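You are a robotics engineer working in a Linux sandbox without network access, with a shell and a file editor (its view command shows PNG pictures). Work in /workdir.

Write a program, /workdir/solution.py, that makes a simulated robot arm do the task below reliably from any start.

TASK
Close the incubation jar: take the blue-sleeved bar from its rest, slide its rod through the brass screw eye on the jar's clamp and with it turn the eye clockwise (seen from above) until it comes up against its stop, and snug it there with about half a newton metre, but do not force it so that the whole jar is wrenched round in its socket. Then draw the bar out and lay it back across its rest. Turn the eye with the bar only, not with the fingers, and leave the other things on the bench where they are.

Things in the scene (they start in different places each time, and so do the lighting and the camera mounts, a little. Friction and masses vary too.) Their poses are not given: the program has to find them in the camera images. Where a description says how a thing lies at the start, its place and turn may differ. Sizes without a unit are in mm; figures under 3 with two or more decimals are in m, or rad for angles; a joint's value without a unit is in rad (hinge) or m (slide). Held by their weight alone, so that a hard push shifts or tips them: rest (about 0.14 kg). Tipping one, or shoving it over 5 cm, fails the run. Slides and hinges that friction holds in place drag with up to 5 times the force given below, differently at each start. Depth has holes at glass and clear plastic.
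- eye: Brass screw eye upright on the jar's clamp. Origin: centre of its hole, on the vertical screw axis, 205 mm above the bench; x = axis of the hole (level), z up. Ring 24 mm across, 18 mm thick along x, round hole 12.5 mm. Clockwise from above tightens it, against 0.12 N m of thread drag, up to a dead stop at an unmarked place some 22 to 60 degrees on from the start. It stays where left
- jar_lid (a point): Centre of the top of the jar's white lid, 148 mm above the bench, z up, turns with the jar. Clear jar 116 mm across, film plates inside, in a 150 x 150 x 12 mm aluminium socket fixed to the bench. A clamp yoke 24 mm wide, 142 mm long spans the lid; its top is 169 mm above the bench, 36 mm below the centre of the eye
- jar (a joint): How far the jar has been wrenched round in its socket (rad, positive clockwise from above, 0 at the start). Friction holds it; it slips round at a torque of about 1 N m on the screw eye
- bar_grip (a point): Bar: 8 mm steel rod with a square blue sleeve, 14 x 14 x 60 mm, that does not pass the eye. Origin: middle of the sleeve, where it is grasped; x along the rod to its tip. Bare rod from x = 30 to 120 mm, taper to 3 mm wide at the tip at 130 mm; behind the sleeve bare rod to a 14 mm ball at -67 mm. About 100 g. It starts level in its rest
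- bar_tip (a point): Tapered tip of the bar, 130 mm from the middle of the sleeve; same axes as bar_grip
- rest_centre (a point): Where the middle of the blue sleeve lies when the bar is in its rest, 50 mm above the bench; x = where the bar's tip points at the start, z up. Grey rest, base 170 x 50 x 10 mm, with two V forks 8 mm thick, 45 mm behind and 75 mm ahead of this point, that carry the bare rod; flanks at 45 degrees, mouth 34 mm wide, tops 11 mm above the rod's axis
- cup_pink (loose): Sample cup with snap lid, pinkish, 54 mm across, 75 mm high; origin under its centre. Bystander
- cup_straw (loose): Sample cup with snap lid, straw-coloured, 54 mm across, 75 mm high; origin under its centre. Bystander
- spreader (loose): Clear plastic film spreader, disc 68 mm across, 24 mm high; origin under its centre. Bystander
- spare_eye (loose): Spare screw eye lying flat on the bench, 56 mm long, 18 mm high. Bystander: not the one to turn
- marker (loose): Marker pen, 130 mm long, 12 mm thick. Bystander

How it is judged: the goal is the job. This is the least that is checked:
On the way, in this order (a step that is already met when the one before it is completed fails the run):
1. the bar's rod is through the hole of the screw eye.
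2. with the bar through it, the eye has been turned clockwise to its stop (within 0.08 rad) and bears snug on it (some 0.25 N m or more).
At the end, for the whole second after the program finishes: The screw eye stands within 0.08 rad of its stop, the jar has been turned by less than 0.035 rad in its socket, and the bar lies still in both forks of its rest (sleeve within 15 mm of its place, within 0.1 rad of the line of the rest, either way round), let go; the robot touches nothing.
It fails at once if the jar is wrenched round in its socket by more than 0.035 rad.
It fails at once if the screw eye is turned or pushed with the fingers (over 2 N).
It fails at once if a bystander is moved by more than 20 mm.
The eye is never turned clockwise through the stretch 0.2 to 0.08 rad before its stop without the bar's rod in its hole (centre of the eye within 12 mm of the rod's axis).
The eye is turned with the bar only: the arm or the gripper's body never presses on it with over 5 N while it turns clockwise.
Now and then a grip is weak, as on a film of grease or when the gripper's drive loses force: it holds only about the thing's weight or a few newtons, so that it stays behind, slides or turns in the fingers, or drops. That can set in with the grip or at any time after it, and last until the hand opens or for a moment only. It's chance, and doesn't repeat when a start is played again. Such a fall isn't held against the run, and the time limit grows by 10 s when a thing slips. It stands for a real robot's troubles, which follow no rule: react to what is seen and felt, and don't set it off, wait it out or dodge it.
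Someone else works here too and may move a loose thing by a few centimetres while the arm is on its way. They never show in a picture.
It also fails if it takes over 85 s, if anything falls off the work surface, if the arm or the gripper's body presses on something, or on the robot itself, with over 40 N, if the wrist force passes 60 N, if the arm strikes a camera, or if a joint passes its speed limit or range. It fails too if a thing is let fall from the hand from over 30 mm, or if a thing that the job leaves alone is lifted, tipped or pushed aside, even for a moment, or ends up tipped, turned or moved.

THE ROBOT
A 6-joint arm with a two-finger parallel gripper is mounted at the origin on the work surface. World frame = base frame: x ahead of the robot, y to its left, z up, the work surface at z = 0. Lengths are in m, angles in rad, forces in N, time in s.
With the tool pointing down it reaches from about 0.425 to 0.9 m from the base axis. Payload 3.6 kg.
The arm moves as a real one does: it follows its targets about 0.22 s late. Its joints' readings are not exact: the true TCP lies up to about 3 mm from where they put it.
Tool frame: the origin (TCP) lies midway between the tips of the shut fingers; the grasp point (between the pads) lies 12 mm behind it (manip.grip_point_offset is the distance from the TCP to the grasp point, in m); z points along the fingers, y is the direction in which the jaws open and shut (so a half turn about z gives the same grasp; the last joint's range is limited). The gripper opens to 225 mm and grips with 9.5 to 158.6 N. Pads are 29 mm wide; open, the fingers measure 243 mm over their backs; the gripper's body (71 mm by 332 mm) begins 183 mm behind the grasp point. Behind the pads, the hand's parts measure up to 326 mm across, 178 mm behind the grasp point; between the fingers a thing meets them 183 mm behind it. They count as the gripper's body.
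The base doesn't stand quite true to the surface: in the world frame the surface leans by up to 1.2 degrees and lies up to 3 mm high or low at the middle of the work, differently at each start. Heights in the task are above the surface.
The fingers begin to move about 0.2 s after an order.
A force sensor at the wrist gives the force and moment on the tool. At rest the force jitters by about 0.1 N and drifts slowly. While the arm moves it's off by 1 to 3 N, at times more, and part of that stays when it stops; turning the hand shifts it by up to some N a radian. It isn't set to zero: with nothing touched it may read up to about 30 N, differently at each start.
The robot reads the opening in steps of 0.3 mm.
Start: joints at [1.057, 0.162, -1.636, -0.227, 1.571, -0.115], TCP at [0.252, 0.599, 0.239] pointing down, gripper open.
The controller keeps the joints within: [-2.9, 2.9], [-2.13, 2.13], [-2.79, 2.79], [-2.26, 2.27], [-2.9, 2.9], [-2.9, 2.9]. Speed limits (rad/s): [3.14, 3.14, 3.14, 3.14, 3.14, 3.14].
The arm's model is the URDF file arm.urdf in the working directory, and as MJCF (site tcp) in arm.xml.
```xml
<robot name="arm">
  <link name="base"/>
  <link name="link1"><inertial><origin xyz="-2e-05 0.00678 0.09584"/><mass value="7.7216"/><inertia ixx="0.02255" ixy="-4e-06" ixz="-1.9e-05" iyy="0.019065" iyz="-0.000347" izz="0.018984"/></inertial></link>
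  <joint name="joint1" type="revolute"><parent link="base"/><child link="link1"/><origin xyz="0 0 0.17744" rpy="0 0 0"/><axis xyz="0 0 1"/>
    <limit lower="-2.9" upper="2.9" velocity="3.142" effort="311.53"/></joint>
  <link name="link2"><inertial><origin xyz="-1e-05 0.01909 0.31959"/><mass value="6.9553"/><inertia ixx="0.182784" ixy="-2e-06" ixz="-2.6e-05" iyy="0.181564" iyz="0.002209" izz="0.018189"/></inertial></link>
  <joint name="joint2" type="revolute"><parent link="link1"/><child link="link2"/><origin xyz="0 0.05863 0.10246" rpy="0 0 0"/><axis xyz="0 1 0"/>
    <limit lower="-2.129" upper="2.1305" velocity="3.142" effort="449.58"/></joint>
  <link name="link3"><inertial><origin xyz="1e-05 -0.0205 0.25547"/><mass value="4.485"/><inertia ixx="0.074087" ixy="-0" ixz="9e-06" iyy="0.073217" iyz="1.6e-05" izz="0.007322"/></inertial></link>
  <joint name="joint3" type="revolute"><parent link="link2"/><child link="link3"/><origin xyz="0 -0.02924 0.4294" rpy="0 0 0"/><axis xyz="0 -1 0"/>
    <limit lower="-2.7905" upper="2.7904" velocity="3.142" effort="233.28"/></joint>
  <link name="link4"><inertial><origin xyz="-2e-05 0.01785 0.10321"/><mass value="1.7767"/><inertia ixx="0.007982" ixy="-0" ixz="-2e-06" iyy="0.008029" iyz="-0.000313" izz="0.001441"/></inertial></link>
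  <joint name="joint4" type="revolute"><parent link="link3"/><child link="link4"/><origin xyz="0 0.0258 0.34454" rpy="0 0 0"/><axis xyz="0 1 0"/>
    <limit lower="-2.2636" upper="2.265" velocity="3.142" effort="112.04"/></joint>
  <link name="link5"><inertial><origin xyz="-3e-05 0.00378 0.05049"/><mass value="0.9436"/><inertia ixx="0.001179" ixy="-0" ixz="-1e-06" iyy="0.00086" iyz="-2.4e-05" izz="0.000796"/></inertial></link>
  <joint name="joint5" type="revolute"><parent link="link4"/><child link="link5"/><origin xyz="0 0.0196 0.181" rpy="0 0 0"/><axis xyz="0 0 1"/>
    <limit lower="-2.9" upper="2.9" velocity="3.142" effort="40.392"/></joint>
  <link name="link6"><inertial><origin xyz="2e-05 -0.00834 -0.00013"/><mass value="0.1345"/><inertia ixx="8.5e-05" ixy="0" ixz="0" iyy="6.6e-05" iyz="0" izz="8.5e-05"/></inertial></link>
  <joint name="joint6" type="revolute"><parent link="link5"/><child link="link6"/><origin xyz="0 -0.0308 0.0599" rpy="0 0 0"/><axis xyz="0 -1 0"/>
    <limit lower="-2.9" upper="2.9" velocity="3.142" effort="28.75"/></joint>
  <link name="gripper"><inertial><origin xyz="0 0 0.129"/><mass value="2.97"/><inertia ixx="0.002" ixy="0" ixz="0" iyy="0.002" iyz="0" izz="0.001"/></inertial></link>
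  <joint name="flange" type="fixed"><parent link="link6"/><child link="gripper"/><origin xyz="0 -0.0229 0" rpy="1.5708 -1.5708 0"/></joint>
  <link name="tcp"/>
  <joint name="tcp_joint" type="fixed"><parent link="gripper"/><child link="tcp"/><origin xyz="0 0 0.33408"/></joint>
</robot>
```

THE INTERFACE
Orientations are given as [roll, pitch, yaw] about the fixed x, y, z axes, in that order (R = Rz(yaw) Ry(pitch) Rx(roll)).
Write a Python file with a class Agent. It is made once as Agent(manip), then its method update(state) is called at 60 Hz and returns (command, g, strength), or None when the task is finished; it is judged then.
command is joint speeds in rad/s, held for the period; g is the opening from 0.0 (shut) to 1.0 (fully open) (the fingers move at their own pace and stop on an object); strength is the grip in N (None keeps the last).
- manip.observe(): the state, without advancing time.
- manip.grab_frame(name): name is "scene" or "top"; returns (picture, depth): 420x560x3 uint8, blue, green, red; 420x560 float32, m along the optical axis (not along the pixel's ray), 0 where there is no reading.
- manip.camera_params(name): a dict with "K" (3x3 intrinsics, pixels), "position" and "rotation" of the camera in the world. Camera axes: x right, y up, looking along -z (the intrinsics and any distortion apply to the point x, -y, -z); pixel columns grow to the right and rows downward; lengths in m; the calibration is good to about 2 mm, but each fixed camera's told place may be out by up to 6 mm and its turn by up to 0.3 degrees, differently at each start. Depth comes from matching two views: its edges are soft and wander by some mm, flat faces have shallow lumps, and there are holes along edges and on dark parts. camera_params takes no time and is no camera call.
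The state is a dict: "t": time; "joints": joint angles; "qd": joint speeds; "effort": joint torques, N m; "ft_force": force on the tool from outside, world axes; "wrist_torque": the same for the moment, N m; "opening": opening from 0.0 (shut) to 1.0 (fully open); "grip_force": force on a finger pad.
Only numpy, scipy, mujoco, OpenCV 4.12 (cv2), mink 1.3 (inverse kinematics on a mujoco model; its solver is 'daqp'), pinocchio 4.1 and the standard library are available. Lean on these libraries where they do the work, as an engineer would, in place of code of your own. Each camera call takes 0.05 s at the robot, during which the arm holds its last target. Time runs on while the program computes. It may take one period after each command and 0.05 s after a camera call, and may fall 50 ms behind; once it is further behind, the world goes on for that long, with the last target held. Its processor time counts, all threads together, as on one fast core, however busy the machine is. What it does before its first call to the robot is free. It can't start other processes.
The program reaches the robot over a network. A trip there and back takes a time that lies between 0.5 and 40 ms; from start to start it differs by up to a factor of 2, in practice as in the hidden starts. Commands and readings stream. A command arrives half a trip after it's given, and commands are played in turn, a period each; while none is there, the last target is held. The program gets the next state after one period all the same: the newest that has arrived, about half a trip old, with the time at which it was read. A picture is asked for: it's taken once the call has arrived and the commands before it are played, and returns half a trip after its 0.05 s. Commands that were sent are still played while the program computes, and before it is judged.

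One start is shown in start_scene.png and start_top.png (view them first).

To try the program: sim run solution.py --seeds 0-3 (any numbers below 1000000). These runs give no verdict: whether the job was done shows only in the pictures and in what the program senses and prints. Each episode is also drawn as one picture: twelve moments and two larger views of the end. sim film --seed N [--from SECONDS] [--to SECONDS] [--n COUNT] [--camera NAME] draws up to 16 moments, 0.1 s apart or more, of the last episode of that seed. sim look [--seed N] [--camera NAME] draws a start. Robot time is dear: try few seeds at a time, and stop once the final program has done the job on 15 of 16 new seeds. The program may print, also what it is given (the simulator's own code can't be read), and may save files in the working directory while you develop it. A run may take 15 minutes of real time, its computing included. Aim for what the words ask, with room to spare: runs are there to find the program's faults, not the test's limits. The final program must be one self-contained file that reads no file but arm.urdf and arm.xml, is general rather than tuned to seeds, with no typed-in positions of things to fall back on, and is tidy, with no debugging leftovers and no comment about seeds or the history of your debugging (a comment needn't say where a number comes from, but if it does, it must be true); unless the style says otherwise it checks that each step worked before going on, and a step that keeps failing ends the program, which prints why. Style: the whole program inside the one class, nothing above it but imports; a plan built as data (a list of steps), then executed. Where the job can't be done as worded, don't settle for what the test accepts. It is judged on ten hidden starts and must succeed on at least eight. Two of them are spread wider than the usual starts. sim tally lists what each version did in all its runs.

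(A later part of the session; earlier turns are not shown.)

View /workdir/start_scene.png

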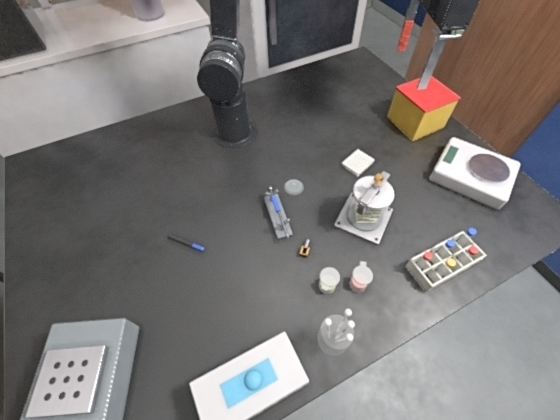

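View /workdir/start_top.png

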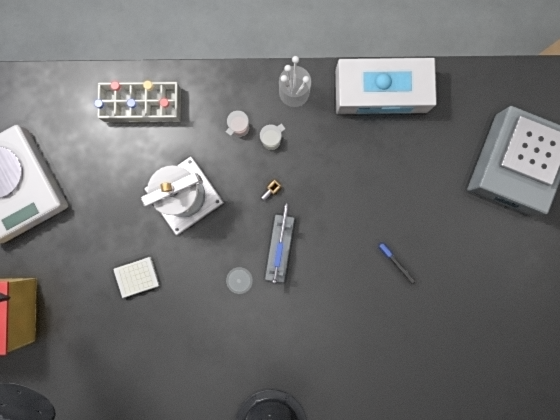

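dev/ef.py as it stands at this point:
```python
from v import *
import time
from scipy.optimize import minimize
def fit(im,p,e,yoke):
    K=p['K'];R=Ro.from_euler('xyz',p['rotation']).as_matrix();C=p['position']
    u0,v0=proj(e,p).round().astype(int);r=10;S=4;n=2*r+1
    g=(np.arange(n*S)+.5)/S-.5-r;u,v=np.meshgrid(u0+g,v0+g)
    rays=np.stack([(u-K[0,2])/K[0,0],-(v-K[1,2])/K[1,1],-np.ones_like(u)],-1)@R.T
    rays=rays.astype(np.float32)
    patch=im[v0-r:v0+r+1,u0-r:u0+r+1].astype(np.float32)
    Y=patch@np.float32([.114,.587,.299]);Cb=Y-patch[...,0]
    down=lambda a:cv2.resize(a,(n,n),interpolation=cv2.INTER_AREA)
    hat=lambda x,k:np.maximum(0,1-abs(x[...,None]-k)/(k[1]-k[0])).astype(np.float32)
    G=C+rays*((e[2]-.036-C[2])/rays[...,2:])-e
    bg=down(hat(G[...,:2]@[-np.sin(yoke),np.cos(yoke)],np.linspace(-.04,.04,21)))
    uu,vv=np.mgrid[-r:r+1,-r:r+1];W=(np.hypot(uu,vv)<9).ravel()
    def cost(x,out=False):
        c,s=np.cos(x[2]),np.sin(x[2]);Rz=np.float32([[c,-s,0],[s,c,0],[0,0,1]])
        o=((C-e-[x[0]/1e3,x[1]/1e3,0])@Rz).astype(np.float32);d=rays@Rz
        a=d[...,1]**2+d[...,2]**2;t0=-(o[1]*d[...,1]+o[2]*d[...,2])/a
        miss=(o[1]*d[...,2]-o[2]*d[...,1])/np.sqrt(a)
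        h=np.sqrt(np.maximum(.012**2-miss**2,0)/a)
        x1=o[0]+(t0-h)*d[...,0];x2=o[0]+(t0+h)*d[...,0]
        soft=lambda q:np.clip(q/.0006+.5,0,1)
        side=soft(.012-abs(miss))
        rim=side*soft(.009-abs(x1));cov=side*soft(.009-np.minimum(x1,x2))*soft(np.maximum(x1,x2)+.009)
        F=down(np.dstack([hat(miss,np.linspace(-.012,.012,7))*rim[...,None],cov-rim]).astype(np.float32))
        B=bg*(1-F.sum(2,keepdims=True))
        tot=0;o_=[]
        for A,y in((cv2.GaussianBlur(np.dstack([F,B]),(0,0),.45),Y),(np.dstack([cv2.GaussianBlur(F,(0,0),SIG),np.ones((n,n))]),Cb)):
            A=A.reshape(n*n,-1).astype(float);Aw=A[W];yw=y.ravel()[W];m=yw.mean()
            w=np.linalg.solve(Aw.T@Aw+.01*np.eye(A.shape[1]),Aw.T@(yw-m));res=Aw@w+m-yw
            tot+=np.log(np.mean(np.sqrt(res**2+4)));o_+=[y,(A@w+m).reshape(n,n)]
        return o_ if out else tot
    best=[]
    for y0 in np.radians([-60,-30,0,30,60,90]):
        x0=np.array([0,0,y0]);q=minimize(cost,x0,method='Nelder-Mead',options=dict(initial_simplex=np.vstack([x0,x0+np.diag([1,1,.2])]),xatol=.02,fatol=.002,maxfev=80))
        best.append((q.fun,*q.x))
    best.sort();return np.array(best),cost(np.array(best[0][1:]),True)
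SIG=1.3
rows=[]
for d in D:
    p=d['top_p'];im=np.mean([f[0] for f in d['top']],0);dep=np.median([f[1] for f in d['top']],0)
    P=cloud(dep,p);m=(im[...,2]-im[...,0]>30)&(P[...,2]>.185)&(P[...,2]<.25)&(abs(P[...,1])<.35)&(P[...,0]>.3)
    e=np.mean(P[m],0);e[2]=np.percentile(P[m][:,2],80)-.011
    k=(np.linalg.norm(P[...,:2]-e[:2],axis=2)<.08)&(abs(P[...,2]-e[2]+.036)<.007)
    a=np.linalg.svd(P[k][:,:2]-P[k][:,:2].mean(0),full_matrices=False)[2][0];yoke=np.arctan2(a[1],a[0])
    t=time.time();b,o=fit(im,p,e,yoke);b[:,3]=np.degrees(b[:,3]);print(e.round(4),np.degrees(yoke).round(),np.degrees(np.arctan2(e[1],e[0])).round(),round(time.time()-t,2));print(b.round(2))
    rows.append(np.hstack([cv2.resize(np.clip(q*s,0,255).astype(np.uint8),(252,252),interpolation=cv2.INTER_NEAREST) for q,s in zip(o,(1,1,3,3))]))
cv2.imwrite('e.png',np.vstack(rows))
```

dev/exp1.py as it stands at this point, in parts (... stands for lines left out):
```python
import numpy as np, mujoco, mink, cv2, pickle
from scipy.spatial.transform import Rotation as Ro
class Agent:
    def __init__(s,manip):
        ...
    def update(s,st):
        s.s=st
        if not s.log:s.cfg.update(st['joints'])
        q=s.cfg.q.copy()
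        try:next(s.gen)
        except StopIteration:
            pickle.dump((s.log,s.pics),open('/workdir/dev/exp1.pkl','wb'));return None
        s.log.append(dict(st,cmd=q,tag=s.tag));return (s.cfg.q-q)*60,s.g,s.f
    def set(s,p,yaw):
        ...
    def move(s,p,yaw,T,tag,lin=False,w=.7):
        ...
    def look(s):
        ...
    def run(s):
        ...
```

```bash
cd /workdir; cat > solution.py <<'E'
from collections import Counter, deque
from types import SimpleNamespace

import cv2
import mink
import mujoco
import numpy as np
from scipy.optimize import minimize
from scipy.spatial import cKDTree
from scipy.spatial.transform import Rotation


class Agent:
    """Tightens the jar's screw eye with the bar, then lays the bar back in its rest.

    The cameras place things to a few millimetres, touching the ring with the rod places its hole,
    and the wrist moments give the torque on the eye. Steps are generators that yield once a period.

    A pose is [x, y, z, heading, pitch], pitch positive with the front end up. The hand's pose is
    that of the TCP, fingers down at zero pitch; the bar's is that of the middle of its sleeve.
    """

    class Failure(Exception):
        """A step did not do what it should."""

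    class Slip(Failure):
        """The bar has moved in the fingers, or has left them."""

    # Robot
    DT = 1 / 60
    LEAD = 0.12                # s of the arm's lag that is cancelled by commanding ahead
    JOINT_SPEED = 2.5
    WRIST_RANGE = 2.8
    SENSOR_TO_TCP = 0.334
    JAW_TRAVEL = 0.225
    PAD_HALF_WIDTH = 0.0145
    BODY_HALF_SIZE = (0.036, 0.166)
    BODY_ABOVE_TCP = 0.190
    GRIP_FORCE = 110.0
    LIGHT_GRIP = 10.0
    CAMERAS = ("top", "scene")
    UP = np.array([0.0, 0.0, 1.0])

    # Things
    EYE_HEIGHT = 0.205
    RING_RADIUS = 0.012
    RING_HALF_LENGTH = 0.009
    YOKE_BELOW_EYE = 0.036
    ROD_RADIUS = 0.004
    SLEEVE_WIDTH = 0.014
    BAR_TIP = 0.130
    BAR_TAIL = -0.074
    REST_HEIGHT = 0.050
    PLAY = 0.22                # rad the rod swings to either side before it bears on the hole

    # Choices
    GRASP_AT = 0.010           # along the bar, towards its centre of mass
    GRASP_DEPTH = 0.015        # the bar's axis above the fingertips
    TOUCH_AT = 0.105           # along the bar: where the rod feels for the ring
    TURN_AT = 0.080            # along the bar: where the eye sits while it is turned
    TRAVEL_HEIGHT = 0.255
    SNUG_TORQUE = 0.5
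    SNUG_OVER_DRAG = 0.36
    TORQUE_LIMIT = 0.92

    def __init__(self, manip):
        self.manip = manip
        model = mujoco.MjModel.from_xml_path("arm.xml")
        self.ik = mink.Configuration(model)
        self.fk = mink.Configuration(model)
        self.ik_task = mink.FrameTask("tcp", "site", position_cost=1.0, orientation_cost=1.0)
        self.state = None
        self.wrenches = deque(maxlen=10)
        self.zero = np.zeros(6)
        self.target = None         # pose asked of the hand
        self.sent = None           # joint target that the commands add up to
        self.jaws, self.strength = self.JAW_TRAVEL, self.GRIP_FORCE

        self.cameras = {name: self._camera(name) for name in self.CAMERAS}
        self.bench = np.zeros(3)   # z = bench @ [x, y, 1]
        self.registered = False
        self.bar = self.rest = self.eye = self.eye_heading = None
        self.in_hand = np.zeros(3)  # the sleeve's middle ahead of and above the TCP, and its pitch
        self.holding = self.threaded = self.snug = False
        self.drag = None

        self.plan = self._build_plan()
        self.script = self._execute()

    def update(self, state):
        self.state = state
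        self.wrenches.append(np.r_[state["ft_force"], state["wrist_torque"]])
        if self.target is None:
            self.sent = np.array(state["joints"])
            self.ik.update(self.sent)
            self.target = self._hand()
        try:
            next(self.script)
        except StopIteration:
            return None
        return self._joint_speeds(), self.jaws / self.JAW_TRAVEL, self.strength

    # ------------------------------------------------------------------ the plan

    def _build_plan(self):
        """Each step: what it does, when it is still needed, and where to go on after it fails."""
        def step(name, action, resume, needed=lambda: True):
            return SimpleNamespace(name=name, action=action, resume=resume, needed=needed, tries=4)

        def outside():
            return not (self.threaded or self.snug)

        return [
            step("survey", self._survey, "survey"),
            step("pick", self._pick, "pick", lambda: not self.holding),
            step("feel", self._feel_for_eye, "pick", outside),
            step("thread", self._thread, "pick", outside),
            step("turn", self._turn, "pick", lambda: not self.snug),
            step("withdraw", self._withdraw, "pick", lambda: self.threaded),
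            step("lay", self._lay_in_rest, "pick"),
            step("inspect", self._inspect, "pick"),
        ]

    def _execute(self):
        names = [step.name for step in self.plan]
        failures = Counter()
        index = 0
        while index < len(self.plan):
            step = self.plan[index]
            try:
                if step.needed():
                    yield from step.action()
                index += 1
            except self.Failure as failure:
                failures[step.name] += 1
                self._say(f"{step.name} failed: {failure}")
                give_up = failures[step.name] >= step.tries
                yield from self._recover(let_go=give_up or isinstance(failure, self.Slip))
                if give_up:
                    self._say(f"giving up: {step.name} failed {step.tries} times, last because {failure}")
                    return
                index = names.index(step.resume)
        self._say("done: the eye is snug and the bar is back in its rest")

    def _say(self, text):
        print(f"[{self.state['t']:5.1f} s] {text}")

    # ------------------------------------------------------------------ the steps

    def _survey(self):
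        """Find the bench, the bar and the eye, and bring the two cameras into agreement."""
        self.jaws = 0.056
        yield
        views = [self._look(name, 3) for name in self.CAMERAS]
        self._level_cameras(views)
        bars = [self._see_bar(view) for view in views]
        if bars[0] is None:
            raise self.Failure("the bar is not to be seen")
        if bars[1] is not None and np.linalg.norm(bars[1][:2] - bars[0][:2]) < 0.03:
            half = (bars[1] - bars[0])[:2] / 2
            self.cameras["top"].position[:2] += half
            self.cameras["scene"].position[:2] -= half
            bars[0][:2] += half
        self.bar = bars[0]
        self.rest = self.bar.copy()
        self.eye, self.eye_heading = self._see_eye(views[0])
        self._say(f"bar at {self.bar[:4].round(3)}, eye at {self.eye.round(3)}, hole {self.eye_heading:.2f} rad")

    def _pick(self):
        """Grasp the bar by its sleeve: in its rest, where it fell, or hanging in the eye."""
        if self.bar is None:
            yield from self._search_for_bar()
        yield from self._look_closely_at_bar()
        bar = self.bar
        on_bench = self._height(bar) < 0.02
        self.threaded = np.linalg.norm(np.cross(self.eye - bar[:3], self._axes(bar)[0])) < 0.012
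        if self._lies_in_rest(bar, reach=0.07, turn=0.5):
            self.rest = bar.copy()

        grasp = self._grasp_pose(bar, 0.005 if on_bench else self.GRASP_DEPTH)
        self.jaws = 0.036 if on_bench else 0.046
        yield from self._move(self._shifted(grasp, up=0.035))
        yield from self._move(self._shifted(grasp, up=0.008 * on_bench), speed=0.08, limit=8.0)
        if on_bench:
            yield from self._touch([0, 0, -1], 0.016)
            yield from self._move(self._shifted(self.target, up=0.0015))
            bar[2] += self.target[2] - grasp[2]
        yield from self._close()
        offset = self._axes(self.target) @ (bar[:3] - self.target[:3])
        self.in_hand = np.array([offset[0], offset[2], bar[4] - self.target[4]])
        self.bar = None

        if self.threaded:
            yield from self._level_in_eye()
        else:
            yield from self._move(self._shifted(self.target, up=0.065), speed=0.15)
            yield from self._check_bar_in_hand()

    def _feel_for_eye(self):
        """Touch the ring with the rod from the left, the right and above, to place its hole."""
        reach = self.RING_RADIUS + self.ROD_RADIUS
        clear = reach + 0.008

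        def beside(left, up):
            return self._shifted(self._rod_at(self.eye, self.TOUCH_AT, self.eye_heading), left=left, up=up)

        yield from self._travel(beside(clear, 0.035))
        yield from self._check_bar_in_hand()
        left = self._axes(self.target)[1]
        offsets = []
        for side in (1, -1):
            yield from self._move(beside(side * clear, clear), limit=8.0)
            yield from self._move(beside(side * clear, 0.0), speed=0.08, limit=6.0)
            contact = yield from self._touch(-side * left, 0.022)
            if contact is None:
                raise self.Failure("the rod did not meet the side of the ring")
            offsets.append((self._rod_point(contact, self.TOUCH_AT) - self.eye) @ left - side * reach)
            self.eye = self.eye + offsets[-1] * left / len(offsets)
            yield from self._move(beside(side * clear, clear))
        width = 2 * self.RING_RADIUS - offsets[1]
        if abs(offsets[1]) > 0.0055:
            raise self.Failure(f"what the rod touched is {width * 1e3:.0f} mm wide, not the ring")

        yield from self._move(beside(0.0, clear - 0.002), limit=8.0)
        contact = yield from self._touch(-self.UP, 0.016)
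        if contact is None:
            raise self.Slip("the rod gave way on top of the ring")
        rise = self._rod_point(contact, self.TOUCH_AT)[2] - reach - self.eye[2]
        self.eye = self.eye + rise * self.UP
        self._say(f"ring felt {width * 1e3:.1f} mm wide, {(offsets[0] + offsets[1] / 2) * 1e3:.1f} mm left of "
                  f"and {rise * 1e3:.1f} mm above where it was expected")
        yield from self._move(beside(0.0, clear))

    def _thread(self):
        """Slide the rod into the hole, giving way sideways to what it meets."""
        along = self.BAR_TIP + self.RING_HALF_LENGTH + 0.012
        start = self._rod_at(self.eye, along, self.eye_heading)
        yield from self._move(np.r_[start[:2], self.target[2], start[3:]], limit=8.0)
        yield from self._move(start, speed=0.08, limit=6.0)
        yield from self._tare()
        while along > self.TURN_AT:
            self.threaded = along < self.BAR_TIP + 0.005
            along -= (0.014 if along > self.BAR_TIP - 0.015 else 0.025) * self.DT
            load = yield from self._follow_eye(along, self.eye_heading)
            if load.ahead < -7.0:
                raise self.Failure(f"the rod is blocked with its tip {(self.BAR_TIP - along) * 1e3:.0f} mm "
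                                   "past the middle of the eye")
        yield from self._check_bar_in_hand()
        self._say("the rod is through the eye")

    def _turn(self):
        """Turn clockwise until the torque climbs above the thread's drag, then snug the eye."""
        start = heading = self.target[3]
        biting = None              # heading at which the rod began to bear on the hole
        trail = []                 # (heading, torque) since then
        level = self.drag
        while True:
            turned = 0.0 if biting is None else biting - heading
            if biting is None and start - heading > 2.5 * self.PLAY:
                raise self.Failure("the rod turns without taking the eye along")
            if turned > 1.35:
                raise self.Failure("the eye turns on without coming to a stop")
            far_from_stop = self.drag is None
            heading -= (0.13 if far_from_stop else 0.07) * self.DT
            load = yield from self._follow_eye(self.TURN_AT, heading)
            self.eye_heading = min(self.eye_heading, heading + self.PLAY)
            if biting is None and load.torque > 0.07:
                biting = heading
            if biting is not None:
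                trail.append((heading, load.torque))
            if turned > 0.2:
                level = np.median([t for h, t in trail if 0.04 < h - heading < 0.14])
                if self.drag is None:
                    self.drag = level
            if level is None and load.torque > self.TORQUE_LIMIT:
                raise self.Failure("the eye is jammed")
            if level is not None and load.torque > level + 0.12:
                break
        yield from self._snug(heading + 0.07 * 0.1, self.drag - level)

    def _snug(self, heading, drift):
        """Creep up to the snugging torque and see that the stop holds it."""
        wanted = min(max(self.SNUG_TORQUE, self.drag + self.SNUG_OVER_DRAG), self.TORQUE_LIMIT)
        start, held = heading, deque(maxlen=30)
        while len(held) < held.maxlen or min(held) < wanted - 0.04:
            load = yield from self._follow_eye(self.TURN_AT, heading)
            held.append(load.torque + drift)
            heading -= np.clip(0.08 * (wanted + 0.02 - held[-1]), -0.03, 0.03) * self.DT
            if start - heading > 0.06:
                raise self.Failure("the eye turned on where its stop seemed to be")
        self.eye_heading = heading + self.PLAY
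        self.snug = True
        self._say(f"snug at {np.mean(held):.2f} N m, against a thread drag of {self.drag:.2f} N m")

    def _withdraw(self):
        """Swing back to the middle of the play and draw the rod out."""
        heading = self.target[3]
        along = (self.eye - self._rod_point(self.target, 0.0)) @ self._axes(self.target)[0]
        while abs(self.eye_heading - heading) > 1e-6:
            heading += np.clip(self.eye_heading - heading, -0.2 * self.DT, 0.2 * self.DT)
            yield from self._follow_eye(along, heading)
        speed = 0.0
        while along < self.BAR_TIP + self.RING_HALF_LENGTH + 0.015:
            speed = min(speed + 0.04 * self.DT, 0.05)
            along += speed * self.DT
            yield from self._follow_eye(along, heading)
        yield from self._check_bar_in_hand()
        self.threaded = False

    def _lay_in_rest(self):
        """Lower the bar into the forks until they carry it, and let go."""
        yield from self._travel(self._shifted(self._hand_for(self.rest), up=0.065))
        yield from self._check_bar_in_hand()
        self.rest = self._see_rest(self._look("scene", 2))
        seated = self._hand_for(self.rest)
        yield from self._move(self._shifted(seated, up=0.022), limit=8.0)
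        yield from self._move(self._shifted(seated, up=0.008), speed=0.05, limit=5.0)
        contact = yield from self._touch(-self.UP, 0.018)
        if contact is None:
            raise self.Slip("the forks were not felt")
        yield from self._release()
        self.bar = self.rest.copy()

    def _inspect(self):
        """Step back and see that the bar lies in the forks."""
        yield from self._move(self._viewpoint(self.rest))
        yield from self._wait(0.3)
        self.bar = self._see_bar(self._look("scene", 2))
        if self.bar is None:
            yield from self._search_for_bar()
        if not self._lies_in_rest(self.bar, reach=0.012, turn=0.08):
            raise self.Failure("the bar does not lie in the forks")

    # ------------------------------------------------------------------ getting the bar back

    def _recover(self, let_go):
        """Get clear of the eye. After a slip, also put the bar down, so that it is gripped afresh."""
        for _ in range(3):
            try:
                self.target = self._hand()
                self.holding = self.holding and self.state["opening"] * self.JAW_TRAVEL > 0.005
                if self.holding and let_go:
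                    yield from self._put_down()
                elif self.holding and self.threaded:
                    yield from self._withdraw()
                elif self.eye is not None:
                    if not self.holding:
                        self.bar, self.jaws = None, 0.046
                        yield from self._wait(0.4)
                    yield from self._move(self._shifted(self.target, up=0.04), speed=0.1, limit=25.0)
                return
            except self.Failure as failure:
                self._say(f"while recovering: {failure}")
                let_go = let_go or isinstance(failure, self.Slip)

    def _put_down(self):
        """Leave a badly held bar hanging in the eye, in its rest, or on a clear part of the bench."""
        self.holding = False       # the grip is known to be bad: no more alarms about it
        self.bar = None
        yield from self._wait(0.25)
        seen = self._see_bar_in_hand(self._look("scene", 2))
        if seen is not None:
            self.in_hand = seen
        bar = self._bar_for(self.target)
        if self.threaded:
            along = (self.eye - bar[:3]) @ self._axes(bar)[0]
            if along < self.BAR_TIP - 0.015:
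                hanging = self._rod_at(self.eye, along, self.target[3], pitch=0.8 * self.PLAY)
                self.strength = self.LIGHT_GRIP
                yield from self._move(hanging, speed=0.04, limit=25.0)
                yield from self._release()
                return
            yield from self._move(self._shifted(self.target, ahead=-0.04), speed=0.05, limit=25.0)
            self.threaded = False
        if abs(self.in_hand[2]) < 0.3:
            seated = self._hand_for(self.rest)
            yield from self._travel(self._shifted(seated, up=0.045))
            yield from self._move(self._shifted(seated, up=0.010), speed=0.08, limit=8.0)
            yield from self._touch(-self.UP, 0.013)
            yield from self._release()
            self.bar = self.rest.copy()
        else:
            yield from self._lay_on_bench()

    def _lay_on_bench(self):
        """Stand a dangling bar's low end on the bench, and swing the hand down about that end."""
        tilt = self.in_hand[2]
        end = self.BAR_TIP if tilt < 0 else self.BAR_TAIL
        lying = self._clear_spot()
        foot = lying[:3] + end * self._axes(lying)[0]

        def standing(pitch):
            self.in_hand[2] = pitch
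            return self._rod_at(foot, end, lying[3], pitch)

        yield from self._travel(self._shifted(standing(tilt), up=0.02), dangling=abs(end * np.sin(tilt)))
        self.strength = self.LIGHT_GRIP
        yield from self._move(standing(tilt), speed=0.05, limit=20.0)
        for pitch in np.linspace(tilt, 0.0, 100):
            self.target = standing(pitch)
            self.target[2] = max(self.target[2], lying[2] - 0.002)
            yield
        yield from self._release()
        self.bar = lying

    def _search_for_bar(self):
        """Look for the bar with the arm drawn aside, first to one side and then to the other."""
        for bearing in (0.9, -0.9):
            aside = np.array([0.5 * np.cos(bearing), 0.5 * np.sin(bearing), 0.3, bearing, 0.0])
            yield from self._travel(aside)
            yield from self._wait(0.2)
            for name in self.CAMERAS:
                self.bar = self._see_bar(self._look(name, 2))
                if self.bar is not None:
                    self._say(f"bar found at {self.bar.round(3)}")
                    return
        raise self.Failure("the bar is not to be seen")

    def _look_closely_at_bar(self):
        """Go to the bar and look again, since it may have been moved meanwhile."""
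        yield from self._travel(self._viewpoint(self.bar))
        yield from self._wait(0.3)
        view = self._look("scene", 2)
        if not self.registered:
            self._register_cameras(view)
        seen = self._see_bar(view)
        if seen is not None:
            if np.linalg.norm(seen[:3] - self.bar[:3]) < 0.006 and abs(seen[3] - self.bar[3]) < 0.05:
                seen = (seen + self.bar) / 2
            self.bar = seen

    def _level_in_eye(self):
        """Bring a bar that was grasped hanging in the eye back to its working place."""
        yield from self._tare()
        bar = self._bar_for(self.target)
        along = (self.eye - bar[:3]) @ self._axes(bar)[0]
        self.eye = self._rod_point(self.target, along)
        for share in np.linspace(0.0, 1.0, 90):
            yield from self._follow_eye(along + share * (self.TURN_AT - along),
                                        bar[3] + share * (self.eye_heading - bar[3]), (1 - share) * bar[4])
        yield from self._tare()

    # ------------------------------------------------------------------ poses

    @staticmethod
    def _axes(pose):
        """Rows: ahead, left and up of a pose."""
        return Rotation.from_euler("ZY", [pose[3], -pose[4]]).as_matrix().T

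    @staticmethod
    def _unwound(heading, point):
        """The same heading, within half a turn of the direction from the base to the point."""
        bearing = np.arctan2(point[1], point[0])
        return bearing + (heading - bearing + np.pi) % (2 * np.pi) - np.pi

    @staticmethod
    def _shifted(pose, ahead=0.0, left=0.0, up=0.0):
        c, s = np.cos(pose[3]), np.sin(pose[3])
        return pose + [ahead * c - left * s, ahead * s + left * c, up, 0.0, 0.0]

    def _height(self, points):
        return points[..., 2] - points[..., :2] @ self.bench[:2] - self.bench[2]

    def _slope(self, heading):
        return self.bench[:2] @ [np.cos(heading), np.sin(heading)]

    def _hand(self):
        """The hand's pose by the joint readings."""
        self.fk.update(self.state["joints"])
        tcp = self.fk.get_transform_frame_to_world("tcp", "site").as_matrix()
        heading = self._unwound(np.arctan2(tcp[1, 0], tcp[0, 0]), tcp[:3, 3])
        return np.r_[tcp[:3, 3], heading, np.arcsin(tcp[2, 0])]

    def _bar_for(self, hand):
        ahead, _, up = self._axes(hand)
        return hand + np.r_[self.in_hand[0] * ahead + self.in_hand[1] * up, 0.0, self.in_hand[2]]

    def _hand_for(self, bar):
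        hand = bar - [0.0, 0.0, 0.0, 0.0, self.in_hand[2]]
        return hand + bar - self._bar_for(hand)

    def _rod_point(self, hand, along):
        bar = self._bar_for(hand)
        return bar[:3] + along * self._axes(bar)[0]

    def _rod_at(self, point, along, heading, pitch=None):
        """The hand's pose that puts a given place along the bar at the point; level unless pitched."""
        bar = np.r_[point, heading, self._slope(heading) if pitch is None else pitch]
        bar[:3] -= along * self._axes(bar)[0]
        return self._hand_for(bar)

    def _grasp_pose(self, bar, depth):
        """Fingers over the sleeve, leaning along the bar if the gripper's body would meet the eye."""
        bearing = np.arctan2(bar[1], bar[0])
        heading = np.clip(bar[3], bearing - self.WRIST_RANGE, bearing + self.WRIST_RANGE)
        pitch = bar[4] if abs(bar[4]) < 0.3 else 0.0
        for lean in (0.0, 0.15, -0.15, 0.3, -0.3, 0.4, -0.4):
            grasp = np.r_[bar[:3] + self.GRASP_AT * self._axes(bar)[0], heading, pitch + lean]
            grasp[:3] -= depth * self._axes(grasp)[2]
            eye = self._axes(grasp) @ (self.eye + self.RING_RADIUS * self.UP - grasp[:3])
            if eye[2] < self.BODY_ABOVE_TCP - 0.008 or np.any(np.abs(eye[:2]) - self.BODY_HALF_SIZE > 0.022):
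                return grasp
        raise self.Failure("the bar lies too close to the jar to be grasped")

    def _viewpoint(self, bar):
        """A pose near the bar in which the scene camera sees both the bar and the fingers."""
        away = bar[:2] - self.cameras["scene"].position[:2]
        point = bar[:3] + np.r_[0.04 * away / np.linalg.norm(away), 0.05]
        if np.linalg.norm(point[:2] - self.eye[:2]) < 0.2:
            point[2] = self.eye[2] + 0.04 if np.linalg.norm(point[:2] - self.eye[:2]) < 0.12 else point[2] + 0.03
        bearing = np.arctan2(point[1], point[0])
        return np.r_[point, np.clip(bar[3], bearing - self.WRIST_RANGE, bearing + self.WRIST_RANGE), 0.0]

    def _lies_in_rest(self, bar, reach, turn):
        return (np.linalg.norm(bar[:2] - self.rest[:2]) < reach and abs(bar[3] - self.rest[3]) < turn
                and abs(self._height(bar) - self.REST_HEIGHT) < 0.006 and abs(bar[4]) < 0.08)

    # ------------------------------------------------------------------ moving and feeling

    def _joint_speeds(self):
        ahead, left, up = self._axes(self.target)
        rotation = mink.SO3.from_matrix(np.column_stack([ahead, -left, -up]))
        self.ik_task.set_target(mink.SE3.from_rotation_and_translation(rotation, self.target[:3]))
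        speeds = mink.solve_ik(self.ik, [self.ik_task], self.DT, "daqp", damping=1e-6)
        speeds = np.clip(speeds, -self.JOINT_SPEED, self.JOINT_SPEED)
        self.ik.integrate_inplace(speeds, self.DT)
        command = (self.ik.q + self.LEAD * speeds - self.sent) / self.DT
        command *= self.JOINT_SPEED / max(np.abs(command).max(), self.JOINT_SPEED)
        self.sent = self.sent + command * self.DT
        return command

    def _tick(self):
        """One period, with an eye on the grip."""
        yield
        gap = self.state["opening"] * self.JAW_TRAVEL
        if self.holding and abs(gap - self.SLEEVE_WIDTH) > 0.0015:
            raise self.Slip(f"the jaws stand {gap * 1e3:.1f} mm apart")

    def _wait(self, seconds):
        for _ in range(round(seconds / self.DT)):
            yield from self._tick()

    def _wrench(self, samples=3):
        return np.mean(list(self.wrenches)[-samples:], axis=0)

    def _tare(self):
        yield from self._wait(0.35)
        self.zero = self._wrench(8)

    def _load(self):
        """What bears on the rod. The sideways force comes from the moments, which are the quieter signal."""
        force, moment = np.split(self._wrench() - self.zero, 2)
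        ahead, left, _ = self._axes(self._bar_for(self.target))
        lever = self.eye - self.target[:3] - self.SENSOR_TO_TCP * self._axes(self.target)[2]
        sideways = moment @ ahead / (np.cross(ahead, lever) @ left)
        torque = moment[2] - sideways * np.cross(lever, left)[2]
        return SimpleNamespace(ahead=force @ ahead, left=sideways, up=force[2], torque=torque, twist=moment[2])

    def _move(self, goal, speed=0.5, limit=15.0):
        """A smooth straight move that fails if the force changes by more than the limit."""
        start, before = self.target.copy(), self._wrench(6)
        distance = np.linalg.norm(goal[:3] - start[:3])
        angle = max(abs(goal[3] - start[3]), 2 * abs(goal[4] - start[4]))
        duration = max(0.3, 1.57 * distance / speed, 2.1 * np.sqrt(distance), 1.1 * angle, 0.9 * np.sqrt(angle))
        for phase in np.linspace(0.0, np.pi, round(duration / self.DT) + 1)[1:]:
            self.target = start + (goal - start) * (1 - np.cos(phase)) / 2
            yield from self._tick()
            if np.linalg.norm((self._wrench(5) - before)[:3]) > limit:
                raise self.Failure("something is in the way")
        if np.linalg.norm(self._hand()[:3] - goal[:3]) > 0.03:
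            raise self.Failure("the arm cannot reach there")

    def _travel(self, goal, dangling=0.0):
        """Go to a pose; up and over the top of everything, unless it is close by."""
        if np.linalg.norm(goal[:2] - self.target[:2]) > 0.05 or abs(goal[3] - self.target[3]) > 0.3:
            height = self.TRAVEL_HEIGHT + dangling
            if self.target[2] < height - 0.01:
                yield from self._move(np.r_[self.target[:2], height, self.target[3:]])
            yield from self._move(np.r_[goal[:2], max(height, goal[2]), goal[3:]])
        yield from self._move(goal)

    def _touch(self, direction, distance):
        """Creep along until something is felt. Returns the hand's pose at the contact, or None."""
        yield from self._tare()
        step = np.r_[np.multiply(direction, 0.011 * self.DT), 0.0, 0.0]
        poses = deque([self._hand()], maxlen=3)
        for _ in range(round(distance / np.linalg.norm(step))):
            self.target = self.target + step
            yield from self._tick()
            poses.append(self._hand())
            load = self._load()
            if (load.up > 2.2) if direction[2] else (abs(load.twist) > 0.06):
                self.target = self.target + step * ((poses[0] - self.target) @ step) / (step @ step)
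                return poses[0]
        return None

    def _follow_eye(self, along, heading, pitch=None):
        """One period with the rod in the eye, shifting the eye's assumed place to ease the rod."""
        self.target = self._rod_at(self.eye, along, heading, pitch)
        yield from self._tick()
        load = self._load()
        push = np.array([load.left, load.up])
        give = np.clip(2e-4 * (push - np.clip(push, [-0.3, -2.0], [0.3, 2.0])), -0.003, 0.003) * self.DT
        self.eye = self.eye + give[0] * self._axes(self.target)[1] + give[1] * self.UP
        if np.linalg.norm([load.ahead, load.left, load.up]) > 30.0:
            raise self.Failure("the rod binds in the eye")
        return load

    def _close(self):
        self.jaws, self.strength = 0.0, self.GRIP_FORCE
        gaps = deque(maxlen=8)
        for count in range(round(1.5 / self.DT)):
            yield
            gaps.append(self.state["opening"] * self.JAW_TRAVEL)
            if count * self.DT > 0.5 and np.ptp(gaps) < 0.0004:
                break
        if abs(gaps[-1] - self.SLEEVE_WIDTH) > 0.0015:
            self.jaws = 0.046
            raise self.Failure(f"the jaws closed to {gaps[-1] * 1e3:.1f} mm, not on the sleeve")
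        self.holding = True

    def _release(self):
        self.holding = False
        self.jaws, self.strength = 0.040, self.GRIP_FORCE
        yield from self._wait(0.6)
        if self.state["opening"] * self.JAW_TRAVEL < 0.025:
            raise self.Failure("the jaws did not open")
        yield from self._move(self._shifted(self.target, up=0.035), speed=0.15)

    def _check_bar_in_hand(self):
        yield from self._wait(0.25)
        seen = self._see_bar_in_hand(self._look("scene", 2))
        if seen is None:
            return
        slid, sank, turned = seen - self.in_hand
        if abs(slid) > 0.012 or abs(turned) > 0.12 or abs(sank + 0.1 * turned) > 0.009:
            raise self.Slip(f"the bar has slid {slid * 1e3:.0f} mm and turned {turned:.2f} rad in the fingers")

    # ------------------------------------------------------------------ cameras

    def _camera(self, name):
        told = self.manip.camera_params(name)
        return SimpleNamespace(K=np.array(told["K"]), position=np.array(told["position"], float),
                               rotation=Rotation.from_euler("xyz", told["rotation"]).as_matrix())

    def _look(self, name, count):
        """Several frames averaged; depth is NaN where none of them has a reading."""
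        pictures, depths = zip(*(self.manip.grab_frame(name) for _ in range(count)))
        readings = np.count_nonzero(depths, axis=0)
        depth = np.where(readings > 0, np.sum(depths, axis=0) / np.maximum(readings, 1), np.nan)
        return SimpleNamespace(camera=self.cameras[name], depth=depth,
                               picture=np.mean(pictures, axis=0, dtype=np.float32))

    @staticmethod
    def _rays(camera, u, v):
        K = camera.K
        local = np.stack([(u - K[0, 2]) / K[0, 0], (K[1, 2] - v) / K[1, 1], -np.ones(np.shape(u))], axis=-1)
        return local @ camera.rotation.T

    def _cloud(self, view):
        v, u = np.indices(view.depth.shape)
        return view.camera.position + self._rays(view.camera, u, v) * view.depth[..., None]

    def _at_height(self, camera, points, height):
        """Points slid along their lines of sight to a height above the bench."""
        top = self._height(camera.position)
        share = (top - height) / (top - self._height(points))
        return camera.position + (points - camera.position) * np.asarray(share)[..., None]

    def _level_cameras(self, views):
        """Fit the bench in each view, and correct both cameras so that they see it in one plane."""
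        planes = []
        for view in views:
            points = self._cloud(view)[::3, ::3].reshape(-1, 3)
            points = points[(np.abs(points - [0.55, 0.0, 0.0]) < [0.3, 0.45, 0.03]).all(axis=1)]
            if len(points) < 500:
                raise self.Failure("the bench is not to be seen")
            design = np.c_[points[:, :2] - [0.55, 0.0], np.ones(len(points))]
            keep = np.ones(len(points), bool)
            for tolerance in (0.01, 0.005, 0.004, 0.004):
                plane = np.linalg.lstsq(design[keep], points[keep, 2], rcond=None)[0]
                keep = np.abs(points[:, 2] - design @ plane) < tolerance
            planes.append(plane)
        # The bench's height is known beforehand about as well as the cameras can tell it.
        mean = np.mean(planes, axis=0) * [1.0, 1.0, 0.4]
        self.bench = mean - [0.0, 0.0, 0.55 * mean[0]]
        for view, plane in zip(views, planes):
            turn = Rotation.from_rotvec([mean[1] - plane[1], plane[0] - mean[0], 0.0]).as_matrix()
            camera = view.camera
            camera.position = turn @ (camera.position - [0.55, 0.0, plane[2]]) + [0.55, 0.0, mean[2]]
            camera.rotation = turn @ camera.rotation

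    def _register_cameras(self, view):
        """Shift the cameras, and all they have seen, so that the fingers appear where the arm has them."""
        hand = self._hand()
        axes = self._axes(hand)
        points = (self._cloud(view).reshape(-1, 3) - hand[:3]) @ axes.T
        points = points[(np.abs(points - [0.0, 0.0, 0.055]) < [0.04, 0.07, 0.035]).all(axis=1)]
        facing = np.sign(axes @ (view.camera.position - hand[:3]))
        steps = np.arange(-0.014, 0.0141, 0.0005)
        dx, dy = (grid.reshape(-1, 1) for grid in np.meshgrid(steps, steps))
        half_thickness = 0.004 + 0.025 * points[:, 2]
        middle = self.state["opening"] * self.JAW_TRAVEL / 2 + half_thickness
        x = (points[:, 0] - dx) * facing[0]
        y = points[:, 1] - dy
        y = (y - np.sign(y) * middle) * facing[1]
        outside = np.maximum(x - self.PAD_HALF_WIDTH, y - half_thickness)
        on_face = (x > -self.PAD_HALF_WIDTH) & (y > -half_thickness)
        score = (np.exp(-(outside / 0.0015) ** 2) * on_face - (outside > 0.003) * on_face).sum(axis=1)
        best = np.argmax(score)
        if score[best] < 40:
            return
        shift = -(dx[best] * axes[0] + dy[best] * axes[1])
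        shift[2] = self.bench[:2] @ shift[:2]
        for place in (self.bar, self.rest, self.eye, *(camera.position for camera in self.cameras.values())):
            place[:3] += shift
        self.registered = True
        self._say(f"cameras shifted by {(shift[:2] * 1e3).round(1)} mm")

    # ------------------------------------------------------------------ finding things

    @staticmethod
    def _blueness(picture):
        """How much bluer than red each pixel is; zero unless it has the sleeve's hue."""
        hue = cv2.cvtColor(picture, cv2.COLOR_BGR2HSV)[..., 0]
        return np.where((hue > 208) & (hue < 250), picture[..., 0] - picture[..., 2], 0.0)

    def _see_bar(self, view):
        """The pose of the blue thing that has a rod at both ends, or None."""
        cloud = self._cloud(view)
        heights = self._height(cloud)
        blue = self._blueness(view.picture)
        count, labels, stats, _ = cv2.connectedComponentsWithStats((blue > 24).astype(np.uint8))
        best_score, best = 0.45, None
        for label in range(1, count):
            if not 25 < stats[label, cv2.CC_STAT_AREA] < 600:
                continue
            v, u = np.nonzero((labels == label) & (blue > 0.5 * np.percentile(blue[labels == label], 90)))
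            depths = view.depth[v, u]
            if np.count_nonzero(np.isfinite(depths)) < 10:
                continue
            outline = view.camera.position + self._rays(view.camera, u, v) * np.nanmedian(depths)
            centre = outline.mean(axis=0)
            if not (0.25 < np.linalg.norm(centre[:2]) < 0.95 and 0.0 < self._height(centre) < 0.3):
                continue
            near = (np.linalg.norm(cloud - centre, axis=-1) < 0.145) & (heights > 0.0045)
            score, bar = self._fit_bar(view.camera, outline, cloud[near])
            if score > best_score:
                best_score, best = score, bar
        return best

    def _fit_bar(self, camera, outline, points):
        """Fit the bar to a blue patch and the points round it. Returns a score up to 1, and the pose."""
        height = self._height(outline.mean(axis=0)) - 0.005
        flat = self._at_height(camera, outline, height)
        centre = flat.mean(axis=0)
        _, spread, directions = np.linalg.svd(flat[:, :2] - centre[:2], full_matrices=False)
        if not 0.044 < spread[0] * np.sqrt(12 / len(flat)) < 0.085 or len(points) < 30:
            return 0.0, None

        swing = np.radians(np.arange(-24, 25, 2))
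        headings = np.arctan2(directions[0, 1], directions[0, 0]) + np.r_[swing, swing + np.pi]
        angles = np.stack(np.meshgrid(headings, np.radians(np.arange(-48, 49, 3))), axis=-1).reshape(-1, 2)
        axes = Rotation.from_euler("ZY", angles * [1, -1]).as_matrix()
        stations = np.r_[-0.067, -0.057, -0.037, np.arange(0.037, 0.12, 0.01)]
        rod = centre + stations[:, None] * axes[:, None, :, 0] + 0.002 * self.UP
        tree = cKDTree(points)

        def support(places):
            return 1 - np.minimum(tree.query(places, distance_upper_bound=0.007)[0] / 0.007, 1) ** 2

        aside = 0.013 * axes[:, None, :, 1]
        scores = (support(rod) - np.minimum(support(rod + aside), support(rod - aside))).mean(axis=1)
        heading, pitch = angles[np.argmax(scores)]
        if abs(pitch) < 0.11:
            for level in (self.REST_HEIGHT, self.SLEEVE_WIDTH / 2):
                if abs(height - level) < 0.006:
                    centre, pitch = self._at_height(camera, centre, level), self._slope(heading)

        ahead, left, up = self._axes([0, 0, 0, heading, pitch])
        sight = points - camera.position
        slid = camera.position + sight * ((centre - camera.position) @ up / (sight @ up))[:, None] - centre
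        x, y = slid @ ahead, slid @ left
        on_rod = (np.abs(y) < 0.008) & (np.abs((points - centre) @ up) < 0.012) & (x > self.BAR_TAIL)
        if on_rod.sum() > 30:
            heading += np.polyfit(x[on_rod], y[on_rod], 1)[0]
        return scores.max(), np.r_[centre, self._unwound(heading, centre), pitch]

    def _see_bar_in_hand(self, view):
        """How the bar lies between the pads (as in self.in_hand), or None if the rod is not seen."""
        hand = self._hand()
        cloud = self._cloud(view).reshape(-1, 3)
        cloud = cloud[np.linalg.norm(cloud - hand[:3], axis=1) < 0.18]
        on_jar = (np.linalg.norm(cloud[:, :2] - self.eye[:2], axis=1) < 0.085) & (cloud[:, 2] < self.eye[2] - 0.028)
        on_eye = np.linalg.norm(cloud - self.eye + 0.006 * self.UP, axis=1) < 0.024
        points = (cloud[~on_jar & ~on_eye & (self._height(cloud) > 0.018)] - hand[:3]) @ self._axes(hand).T
        on_fingers = (np.abs(points[:, 0]) < 0.034) & (points[:, 2] > -0.005)
        x, _, z = points[(np.abs(points[:, 1]) < 0.008) & ~on_fingers].T
        if len(x) < 12:
            return None

        pitch, depth = (grid.reshape(-1, 1) for grid in np.meshgrid(np.radians(np.arange(-90, 60, 1.0)),
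                                                                    np.arange(-0.002, 0.032, 0.002)))
        along = x * np.cos(pitch) + (z - depth) * np.sin(pitch)
        above = (z - depth) * np.cos(pitch) - x * np.sin(pitch)
        # Soft depth edges smear points away from the camera, so the rod is their upper border.
        fits = np.exp(-((above - 0.001) / 0.003) ** 2) - ((above > 0.005) & (above < 0.014))
        scores = (fits * (along > 0.03)).sum(axis=1) - 2e4 * (depth[:, 0] - self.in_hand[1]) ** 2
        best = np.argmax(scores)
        if scores[best] < 6:
            return None
        tip = along[best][np.abs(above[best]) < 0.008].max() + 0.003
        ahead = tip - self.BAR_TIP
        return np.array([ahead * np.cos(pitch[best, 0]), depth[best, 0] + ahead * np.sin(pitch[best, 0]),
                         pitch[best, 0]])

    def _see_rest(self, view):
        """The pose of the bar in the rest, from the rest's base plate, near where it last stood."""
        cloud = self._cloud(view).reshape(-1, 3)
        cloud = cloud[(np.linalg.norm(cloud[:, :2] - self.rest[:2], axis=1) < 0.19) & (self._height(cloud) < 0.016)]
        plate = np.clip(self._height(cloud) / 0.005 - 1, -1, 1)
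        points = (cloud - self.rest[:3]) @ self._axes(self.rest)[:2].T

        def misfit(guess):
            c, s = np.cos(guess[2] / 80), np.sin(guess[2] / 80)
            local = (points - guess[:2] * 1e-3) @ [[c, -s], [s, c]]
            inside = np.minimum(0.085 - np.abs(local[:, 0] - 0.015), 0.025 - np.abs(local[:, 1]))
            return -(plate * np.clip(inside / 0.006 + 0.5, 0, 1)).sum()

        starts = [np.array([x, y, turn]) for x in (-40, 0, 40) for y in (-50, -25, 0, 25, 50) for turn in (-20, 0, 20)]
        start = min(starts, key=misfit)
        fit = minimize(misfit, start, method="Nelder-Mead", options={
            "initial_simplex": np.vstack([start, start + 8 * np.eye(3)]), "xatol": 0.2, "fatol": 0.5})
        if -fit.fun < 150:
            self._say("the rest is hidden: taking it to stand where it stood")
            return self.rest
        if np.abs(fit.x).max() < 4.0:
            return self.rest
        self._say(f"the rest has moved by {fit.x[:2].round()} mm")
        rest = self._shifted(self.rest, ahead=fit.x[0] * 1e-3, left=fit.x[1] * 1e-3)
        rest[3] += fit.x[2] / 80
        return rest

    def _clear_spot(self):
        """A pose for the bar on the bench, as near the hand as there is room."""
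        clouds = np.vstack([self._cloud(self._look(name, 1))[::2, ::2].reshape(-1, 3) for name in self.CAMERAS])
        heights = self._height(clouds)
        things = cKDTree(clouds[(heights > 0.008) & (heights < 0.1), :2])
        bench = cKDTree(clouds[np.abs(heights) < 0.004, :2])
        spots = []
        for radius in np.arange(0.45, 0.7, 0.025):
            for bearing in np.arange(-0.8, 0.8, 0.04):
                ahead = np.array([np.cos(bearing), np.sin(bearing)])
                line = (radius + np.arange(-0.08, 0.141, 0.02))[:, None] * ahead
                room = things.query(line)[0].min()
                seen = bench.query(line)[0].max() < 0.012
                if seen and room > 0.05 and np.linalg.norm(radius * ahead - self.eye[:2]) > 0.22:
                    spots.append(np.r_[radius * ahead, 0.0, bearing, self._slope(bearing)])
        if not spots:
            raise self.Failure("there is no room on the bench to lay the bar down")
        spot = min(spots, key=lambda pose: np.linalg.norm(pose[:2] - self.target[:2]))
        spot[2] = self.SLEEVE_WIDTH / 2 - self._height(spot)
        return spot

    def _see_eye(self, view):
        """The centre of the brass ring that stands at the eye's height, and the heading of its hole."""
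        cloud = self._cloud(view)
        heights = self._height(cloud)
        brass = view.picture[..., 2] - view.picture[..., 0] > 22
        brass &= (np.abs(heights - self.EYE_HEIGHT) < 0.02) & (np.linalg.norm(cloud[..., :2], axis=-1) < 0.95)
        count, labels = cv2.connectedComponents(cv2.dilate(brass.astype(np.uint8), None))
        for label in sorted(range(1, count), key=lambda k: -np.count_nonzero(labels == k)):
            v, u = np.nonzero(brass & (labels == label))
            if not 15 < len(u) < 250:
                continue
            centre = self._at_height(view.camera, cloud[v, u].mean(axis=0), self.EYE_HEIGHT)
            yoke = cloud[(np.linalg.norm(cloud[..., :2] - centre[:2], axis=-1) < 0.08)
                         & (np.abs(heights - self.EYE_HEIGHT + self.YOKE_BELOW_EYE) < 0.007)][:, :2]
            if len(yoke) > 150:
                across = np.linalg.svd(yoke - yoke.mean(axis=0), full_matrices=False)[2][1]
                return self._fit_ring(view, round(u.mean()), round(v.mean()), centre, across)
        raise self.Failure("the screw eye is not to be seen")

    def _fit_ring(self, view, u0, v0, centre, across_yoke):
        """Match a rendered ring to the few pixels it covers, solving for its shading at each trial pose."""
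        radius, fine = 10, 4
        size = 2 * radius + 1
        steps = (np.arange(size * fine) + 0.5) / fine - 0.5 - radius
        rays = self._rays(view.camera, *np.meshgrid(u0 + steps, v0 + steps))
        origin = view.camera.position - centre
        patch = view.picture[v0 - radius:v0 + radius + 1, u0 - radius:u0 + radius + 1]
        brightness = patch @ [0.114, 0.587, 0.299]
        yellowness = brightness - patch[..., 0]
        used = np.hypot(*(np.indices((size, size)) - radius)) < radius - 1

        def pixels(layers):
            return cv2.resize(layers.astype(np.float32), (size, size), interpolation=cv2.INTER_AREA)

        def bands(values, half_width, count):
            knots = np.linspace(-half_width, half_width, count)
            return np.maximum(0, 1 - np.abs(values[..., None] - knots) / (knots[1] - knots[0]))

        def edge(distance):
            return np.clip(distance / 0.0006 + 0.5, 0, 1)

        def residual(layers, image):
            design, values = layers[used].astype(float), image[used] - image[used].mean()
            weights = np.linalg.solve(design.T @ design + 0.01 * np.eye(design.shape[1]), design.T @ values)
            return np.log(np.mean(np.hypot(design @ weights - values, 2.0)))

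        below = origin + rays * (-self.YOKE_BELOW_EYE - origin[2]) / rays[..., 2:]
        backdrop = pixels(bands(below[..., :2] @ across_yoke, 0.04, 21))

        def misfit(guess):
            axes = self._axes([0, 0, 0, guess[2], 0])
            o, d = axes @ (origin - np.r_[guess[:2] * 1e-3, 0.0]), rays @ axes.T
            norm = d[..., 1] ** 2 + d[..., 2] ** 2
            nearest = -(o[1] * d[..., 1] + o[2] * d[..., 2]) / norm
            miss = (o[1] * d[..., 2] - o[2] * d[..., 1]) / np.sqrt(norm)
            chord = np.sqrt(np.maximum(self.RING_RADIUS ** 2 - miss ** 2, 0) / norm)
            enter, leave = o[0] + (nearest - chord) * d[..., 0], o[0] + (nearest + chord) * d[..., 0]
            hit = edge(self.RING_RADIUS - np.abs(miss))
            rim = hit * edge(self.RING_HALF_LENGTH - np.abs(enter))
            whole = (hit * edge(self.RING_HALF_LENGTH - np.minimum(enter, leave))
                     * edge(self.RING_HALF_LENGTH + np.maximum(enter, leave)))
            ring = pixels(np.dstack([bands(miss, self.RING_RADIUS, 7) * rim[..., None], whole - rim]))
            scene = np.dstack([ring, backdrop * (1 - ring.sum(axis=2, keepdims=True))])
            # The pictures are much sharper in brightness than in colour.
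            return (residual(cv2.GaussianBlur(scene, (0, 0), 0.45), brightness)
                    + residual(np.dstack([cv2.GaussianBlur(ring, (0, 0), 2.0), np.ones((size, size))]), yellowness))

        fits = []
        for heading in np.radians(np.arange(-60, 91, 30)):
            start = np.array([0.0, 0.0, heading])
            fits.append(minimize(misfit, start, method="Nelder-Mead", options={
                "initial_simplex": np.vstack([start, start + np.diag([1.0, 1.0, 0.2])]),
                "xatol": 0.02, "fatol": 0.002, "maxfev": 80}))
        dx, dy, heading = min(fits, key=lambda fit: fit.fun).x
        # Of the hole's two directions, take the one that points away from the base in mid-turn.
        outward = np.arctan2(centre[1], centre[0]) + 0.4
        heading = outward + (heading - outward + np.pi / 2) % np.pi - np.pi / 2
        return centre + [dx * 1e-3, dy * 1e-3, 0.0], heading
E
cat > dev/off.py <<'E'
import sys,os,pickle,glob,time,numpy as np
os.chdir('/workdir');sys.path.insert(0,'/workdir')
from solution import Agent
np.set_printoptions(precision=4,suppress=True,linewidth=170)
class M:
    def __init__(s,d):s.d=d;s.i=0
    def camera_params(s,n):return s.d[n+'_p']
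    def grab_frame(s,n):s.i+=1;return s.d[n][s.i%len(s.d[n])]
def start(d):
    a=Agent(M(d));a.state=d['st'];t=time.time();p0={n:c.position.copy() for n,c in a.cameras.items()}
    for _ in a._survey():pass
    print('   t',round(time.time()-t,2),[a._see_bar(a._look(n,2)) for n in a.CAMERAS]);return a
if __name__=='__main__':
    for f in sorted(glob.glob('dev/f_*.pkl')):start(pickle.load(open(f,'rb')))
    L,PI=pickle.load(open('dev/exp1.pkl','rb'))
    a=start(PI[0]);a.manip.d=PI[1];a.state=PI[1]['st'];t=time.time();v=a._look('scene',2);a._register_cameras(v);print(a._see_bar(v),a.bar,time.time()-t)
    a.in_hand=np.array([0,.012,0])
    for d in PI[3:]:
        a.manip.d=d;a.state=d['st'];a.target=a._hand();v=a._look('scene',2);t=time.time();print(a._see_bar_in_hand(v),time.time()-t,a._see_rest(v),time.time()-t)
    print(a._clear_spot())
E
python dev/off.py
```

```text
[  0.0 s] bar at [ 0.525 -0.051  0.049 -0.359], eye at [0.634 0.143 0.207], hole -0.13 rad
   t 0.34 [array([ 0.5247, -0.0515,  0.0488, -0.3641, -0.0018]), array([ 0.524 , -0.0511,  0.0412, -0.3467,  0.0524])]
[  0.0 s] bar at [ 0.565  0.146  0.05  -0.068], eye at [ 0.555 -0.114  0.205], hole 0.44 rad
   t 0.33 [array([ 0.5649,  0.146 ,  0.0502, -0.0618, -0.0185]), array([ 0.565 ,  0.1458,  0.0428, -0.0823, -0.0524])]
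[  0.0 s] bar at [ 0.477  0.218  0.048 -0.262], eye at [ 0.545 -0.094  0.204], hole 0.29 rad
   t 0.32 [array([ 0.4767,  0.2178,  0.0484, -0.2653,  0.0183]), array([ 0.4765,  0.218 ,  0.0484, -0.2794,  0.018 ])]
[  0.0 s] bar at [ 0.522 -0.119  0.051  0.174], eye at [0.607 0.099 0.209], hole 0.20 rad
   t 0.35 [array([ 0.5219, -0.1186,  0.0508,  0.1766, -0.0009]), array([ 0.522 , -0.1186,  0.0508,  0.1602, -0.0014])]
[  0.0 s] bar at [ 0.532  0.14   0.052 -0.37 ], eye at [ 0.503 -0.176  0.202], hole -0.16 rad
   t 0.33 [array([ 0.5318,  0.1397,  0.0517, -0.3674, -0.0079]), array([ 0.5319,  0.1397,  0.0517, -0.3763, -0.0084])]
[  0.0 s] bar at [ 0.467 -0.125  0.052 -0.269], eye at [0.527 0.153 0.205], hole -0.16 rad
   t 0.35 [array([ 0.4672, -0.1248,  0.0519, -0.2722, -0.0131]), array([ 0.4677, -0.1249,  0.0454, -0.2559,  0.    ])]
[  0.0 s] bar at [ 0.522 -0.119  0.051  0.184], eye at [0.607 0.099 0.209], hole 0.22 rad
   t 0.34 [array([ 0.522 , -0.1186,  0.0508,  0.1839, -0.0007]), array([ 0.5187, -0.1177,  0.0445,  0.1791,  0.    ])]
[  5.7 s] cameras shifted by [-1.6  0.2] mm
[ 0.5173 -0.1188  0.0508  0.1609 -0.0009] [ 0.5205 -0.1184  0.0508  0.1839 -0.0007] 0.058046579360961914
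[-0.01    0.0036  0.0349] 0.012695789337158203 [ 0.5205 -0.1184  0.0508  0.1839 -0.0007] 0.02768087387084961
[-0.0104  0.0082 -0.0175] 0.010366201400756836 [ 0.5205 -0.1184  0.0508  0.1839 -0.0007] 0.02618241310119629
[-0.0128  0.006   0.    ] 0.009721994400024414 [ 0.5205 -0.1184  0.0508  0.1839 -0.0007] 0.025562286376953125
[-0.0105  0.0102 -0.0175] 0.010567665100097656 [ 0.5205 -0.1184  0.0508  0.1839 -0.0007] 0.026945829391479492
[-0.0084 -0.003   0.1222] 0.010051965713500977 [ 0.5205 -0.1184  0.0508  0.1839 -0.0007] 0.025930404663085938
Traceback (most recent call last):
  File "/workdir/dev/off.py", line 20, in <module>
    print(a._clear_spot())
          ~~~~~~~~~~~~~^^
  File "/workdir/solution.py", line 860, in _clear_spot
    raise self.Failure("there is no room on the bench to lay the bar down")
solution.Agent.Failure: there is no room on the bench to lay the bar down
```

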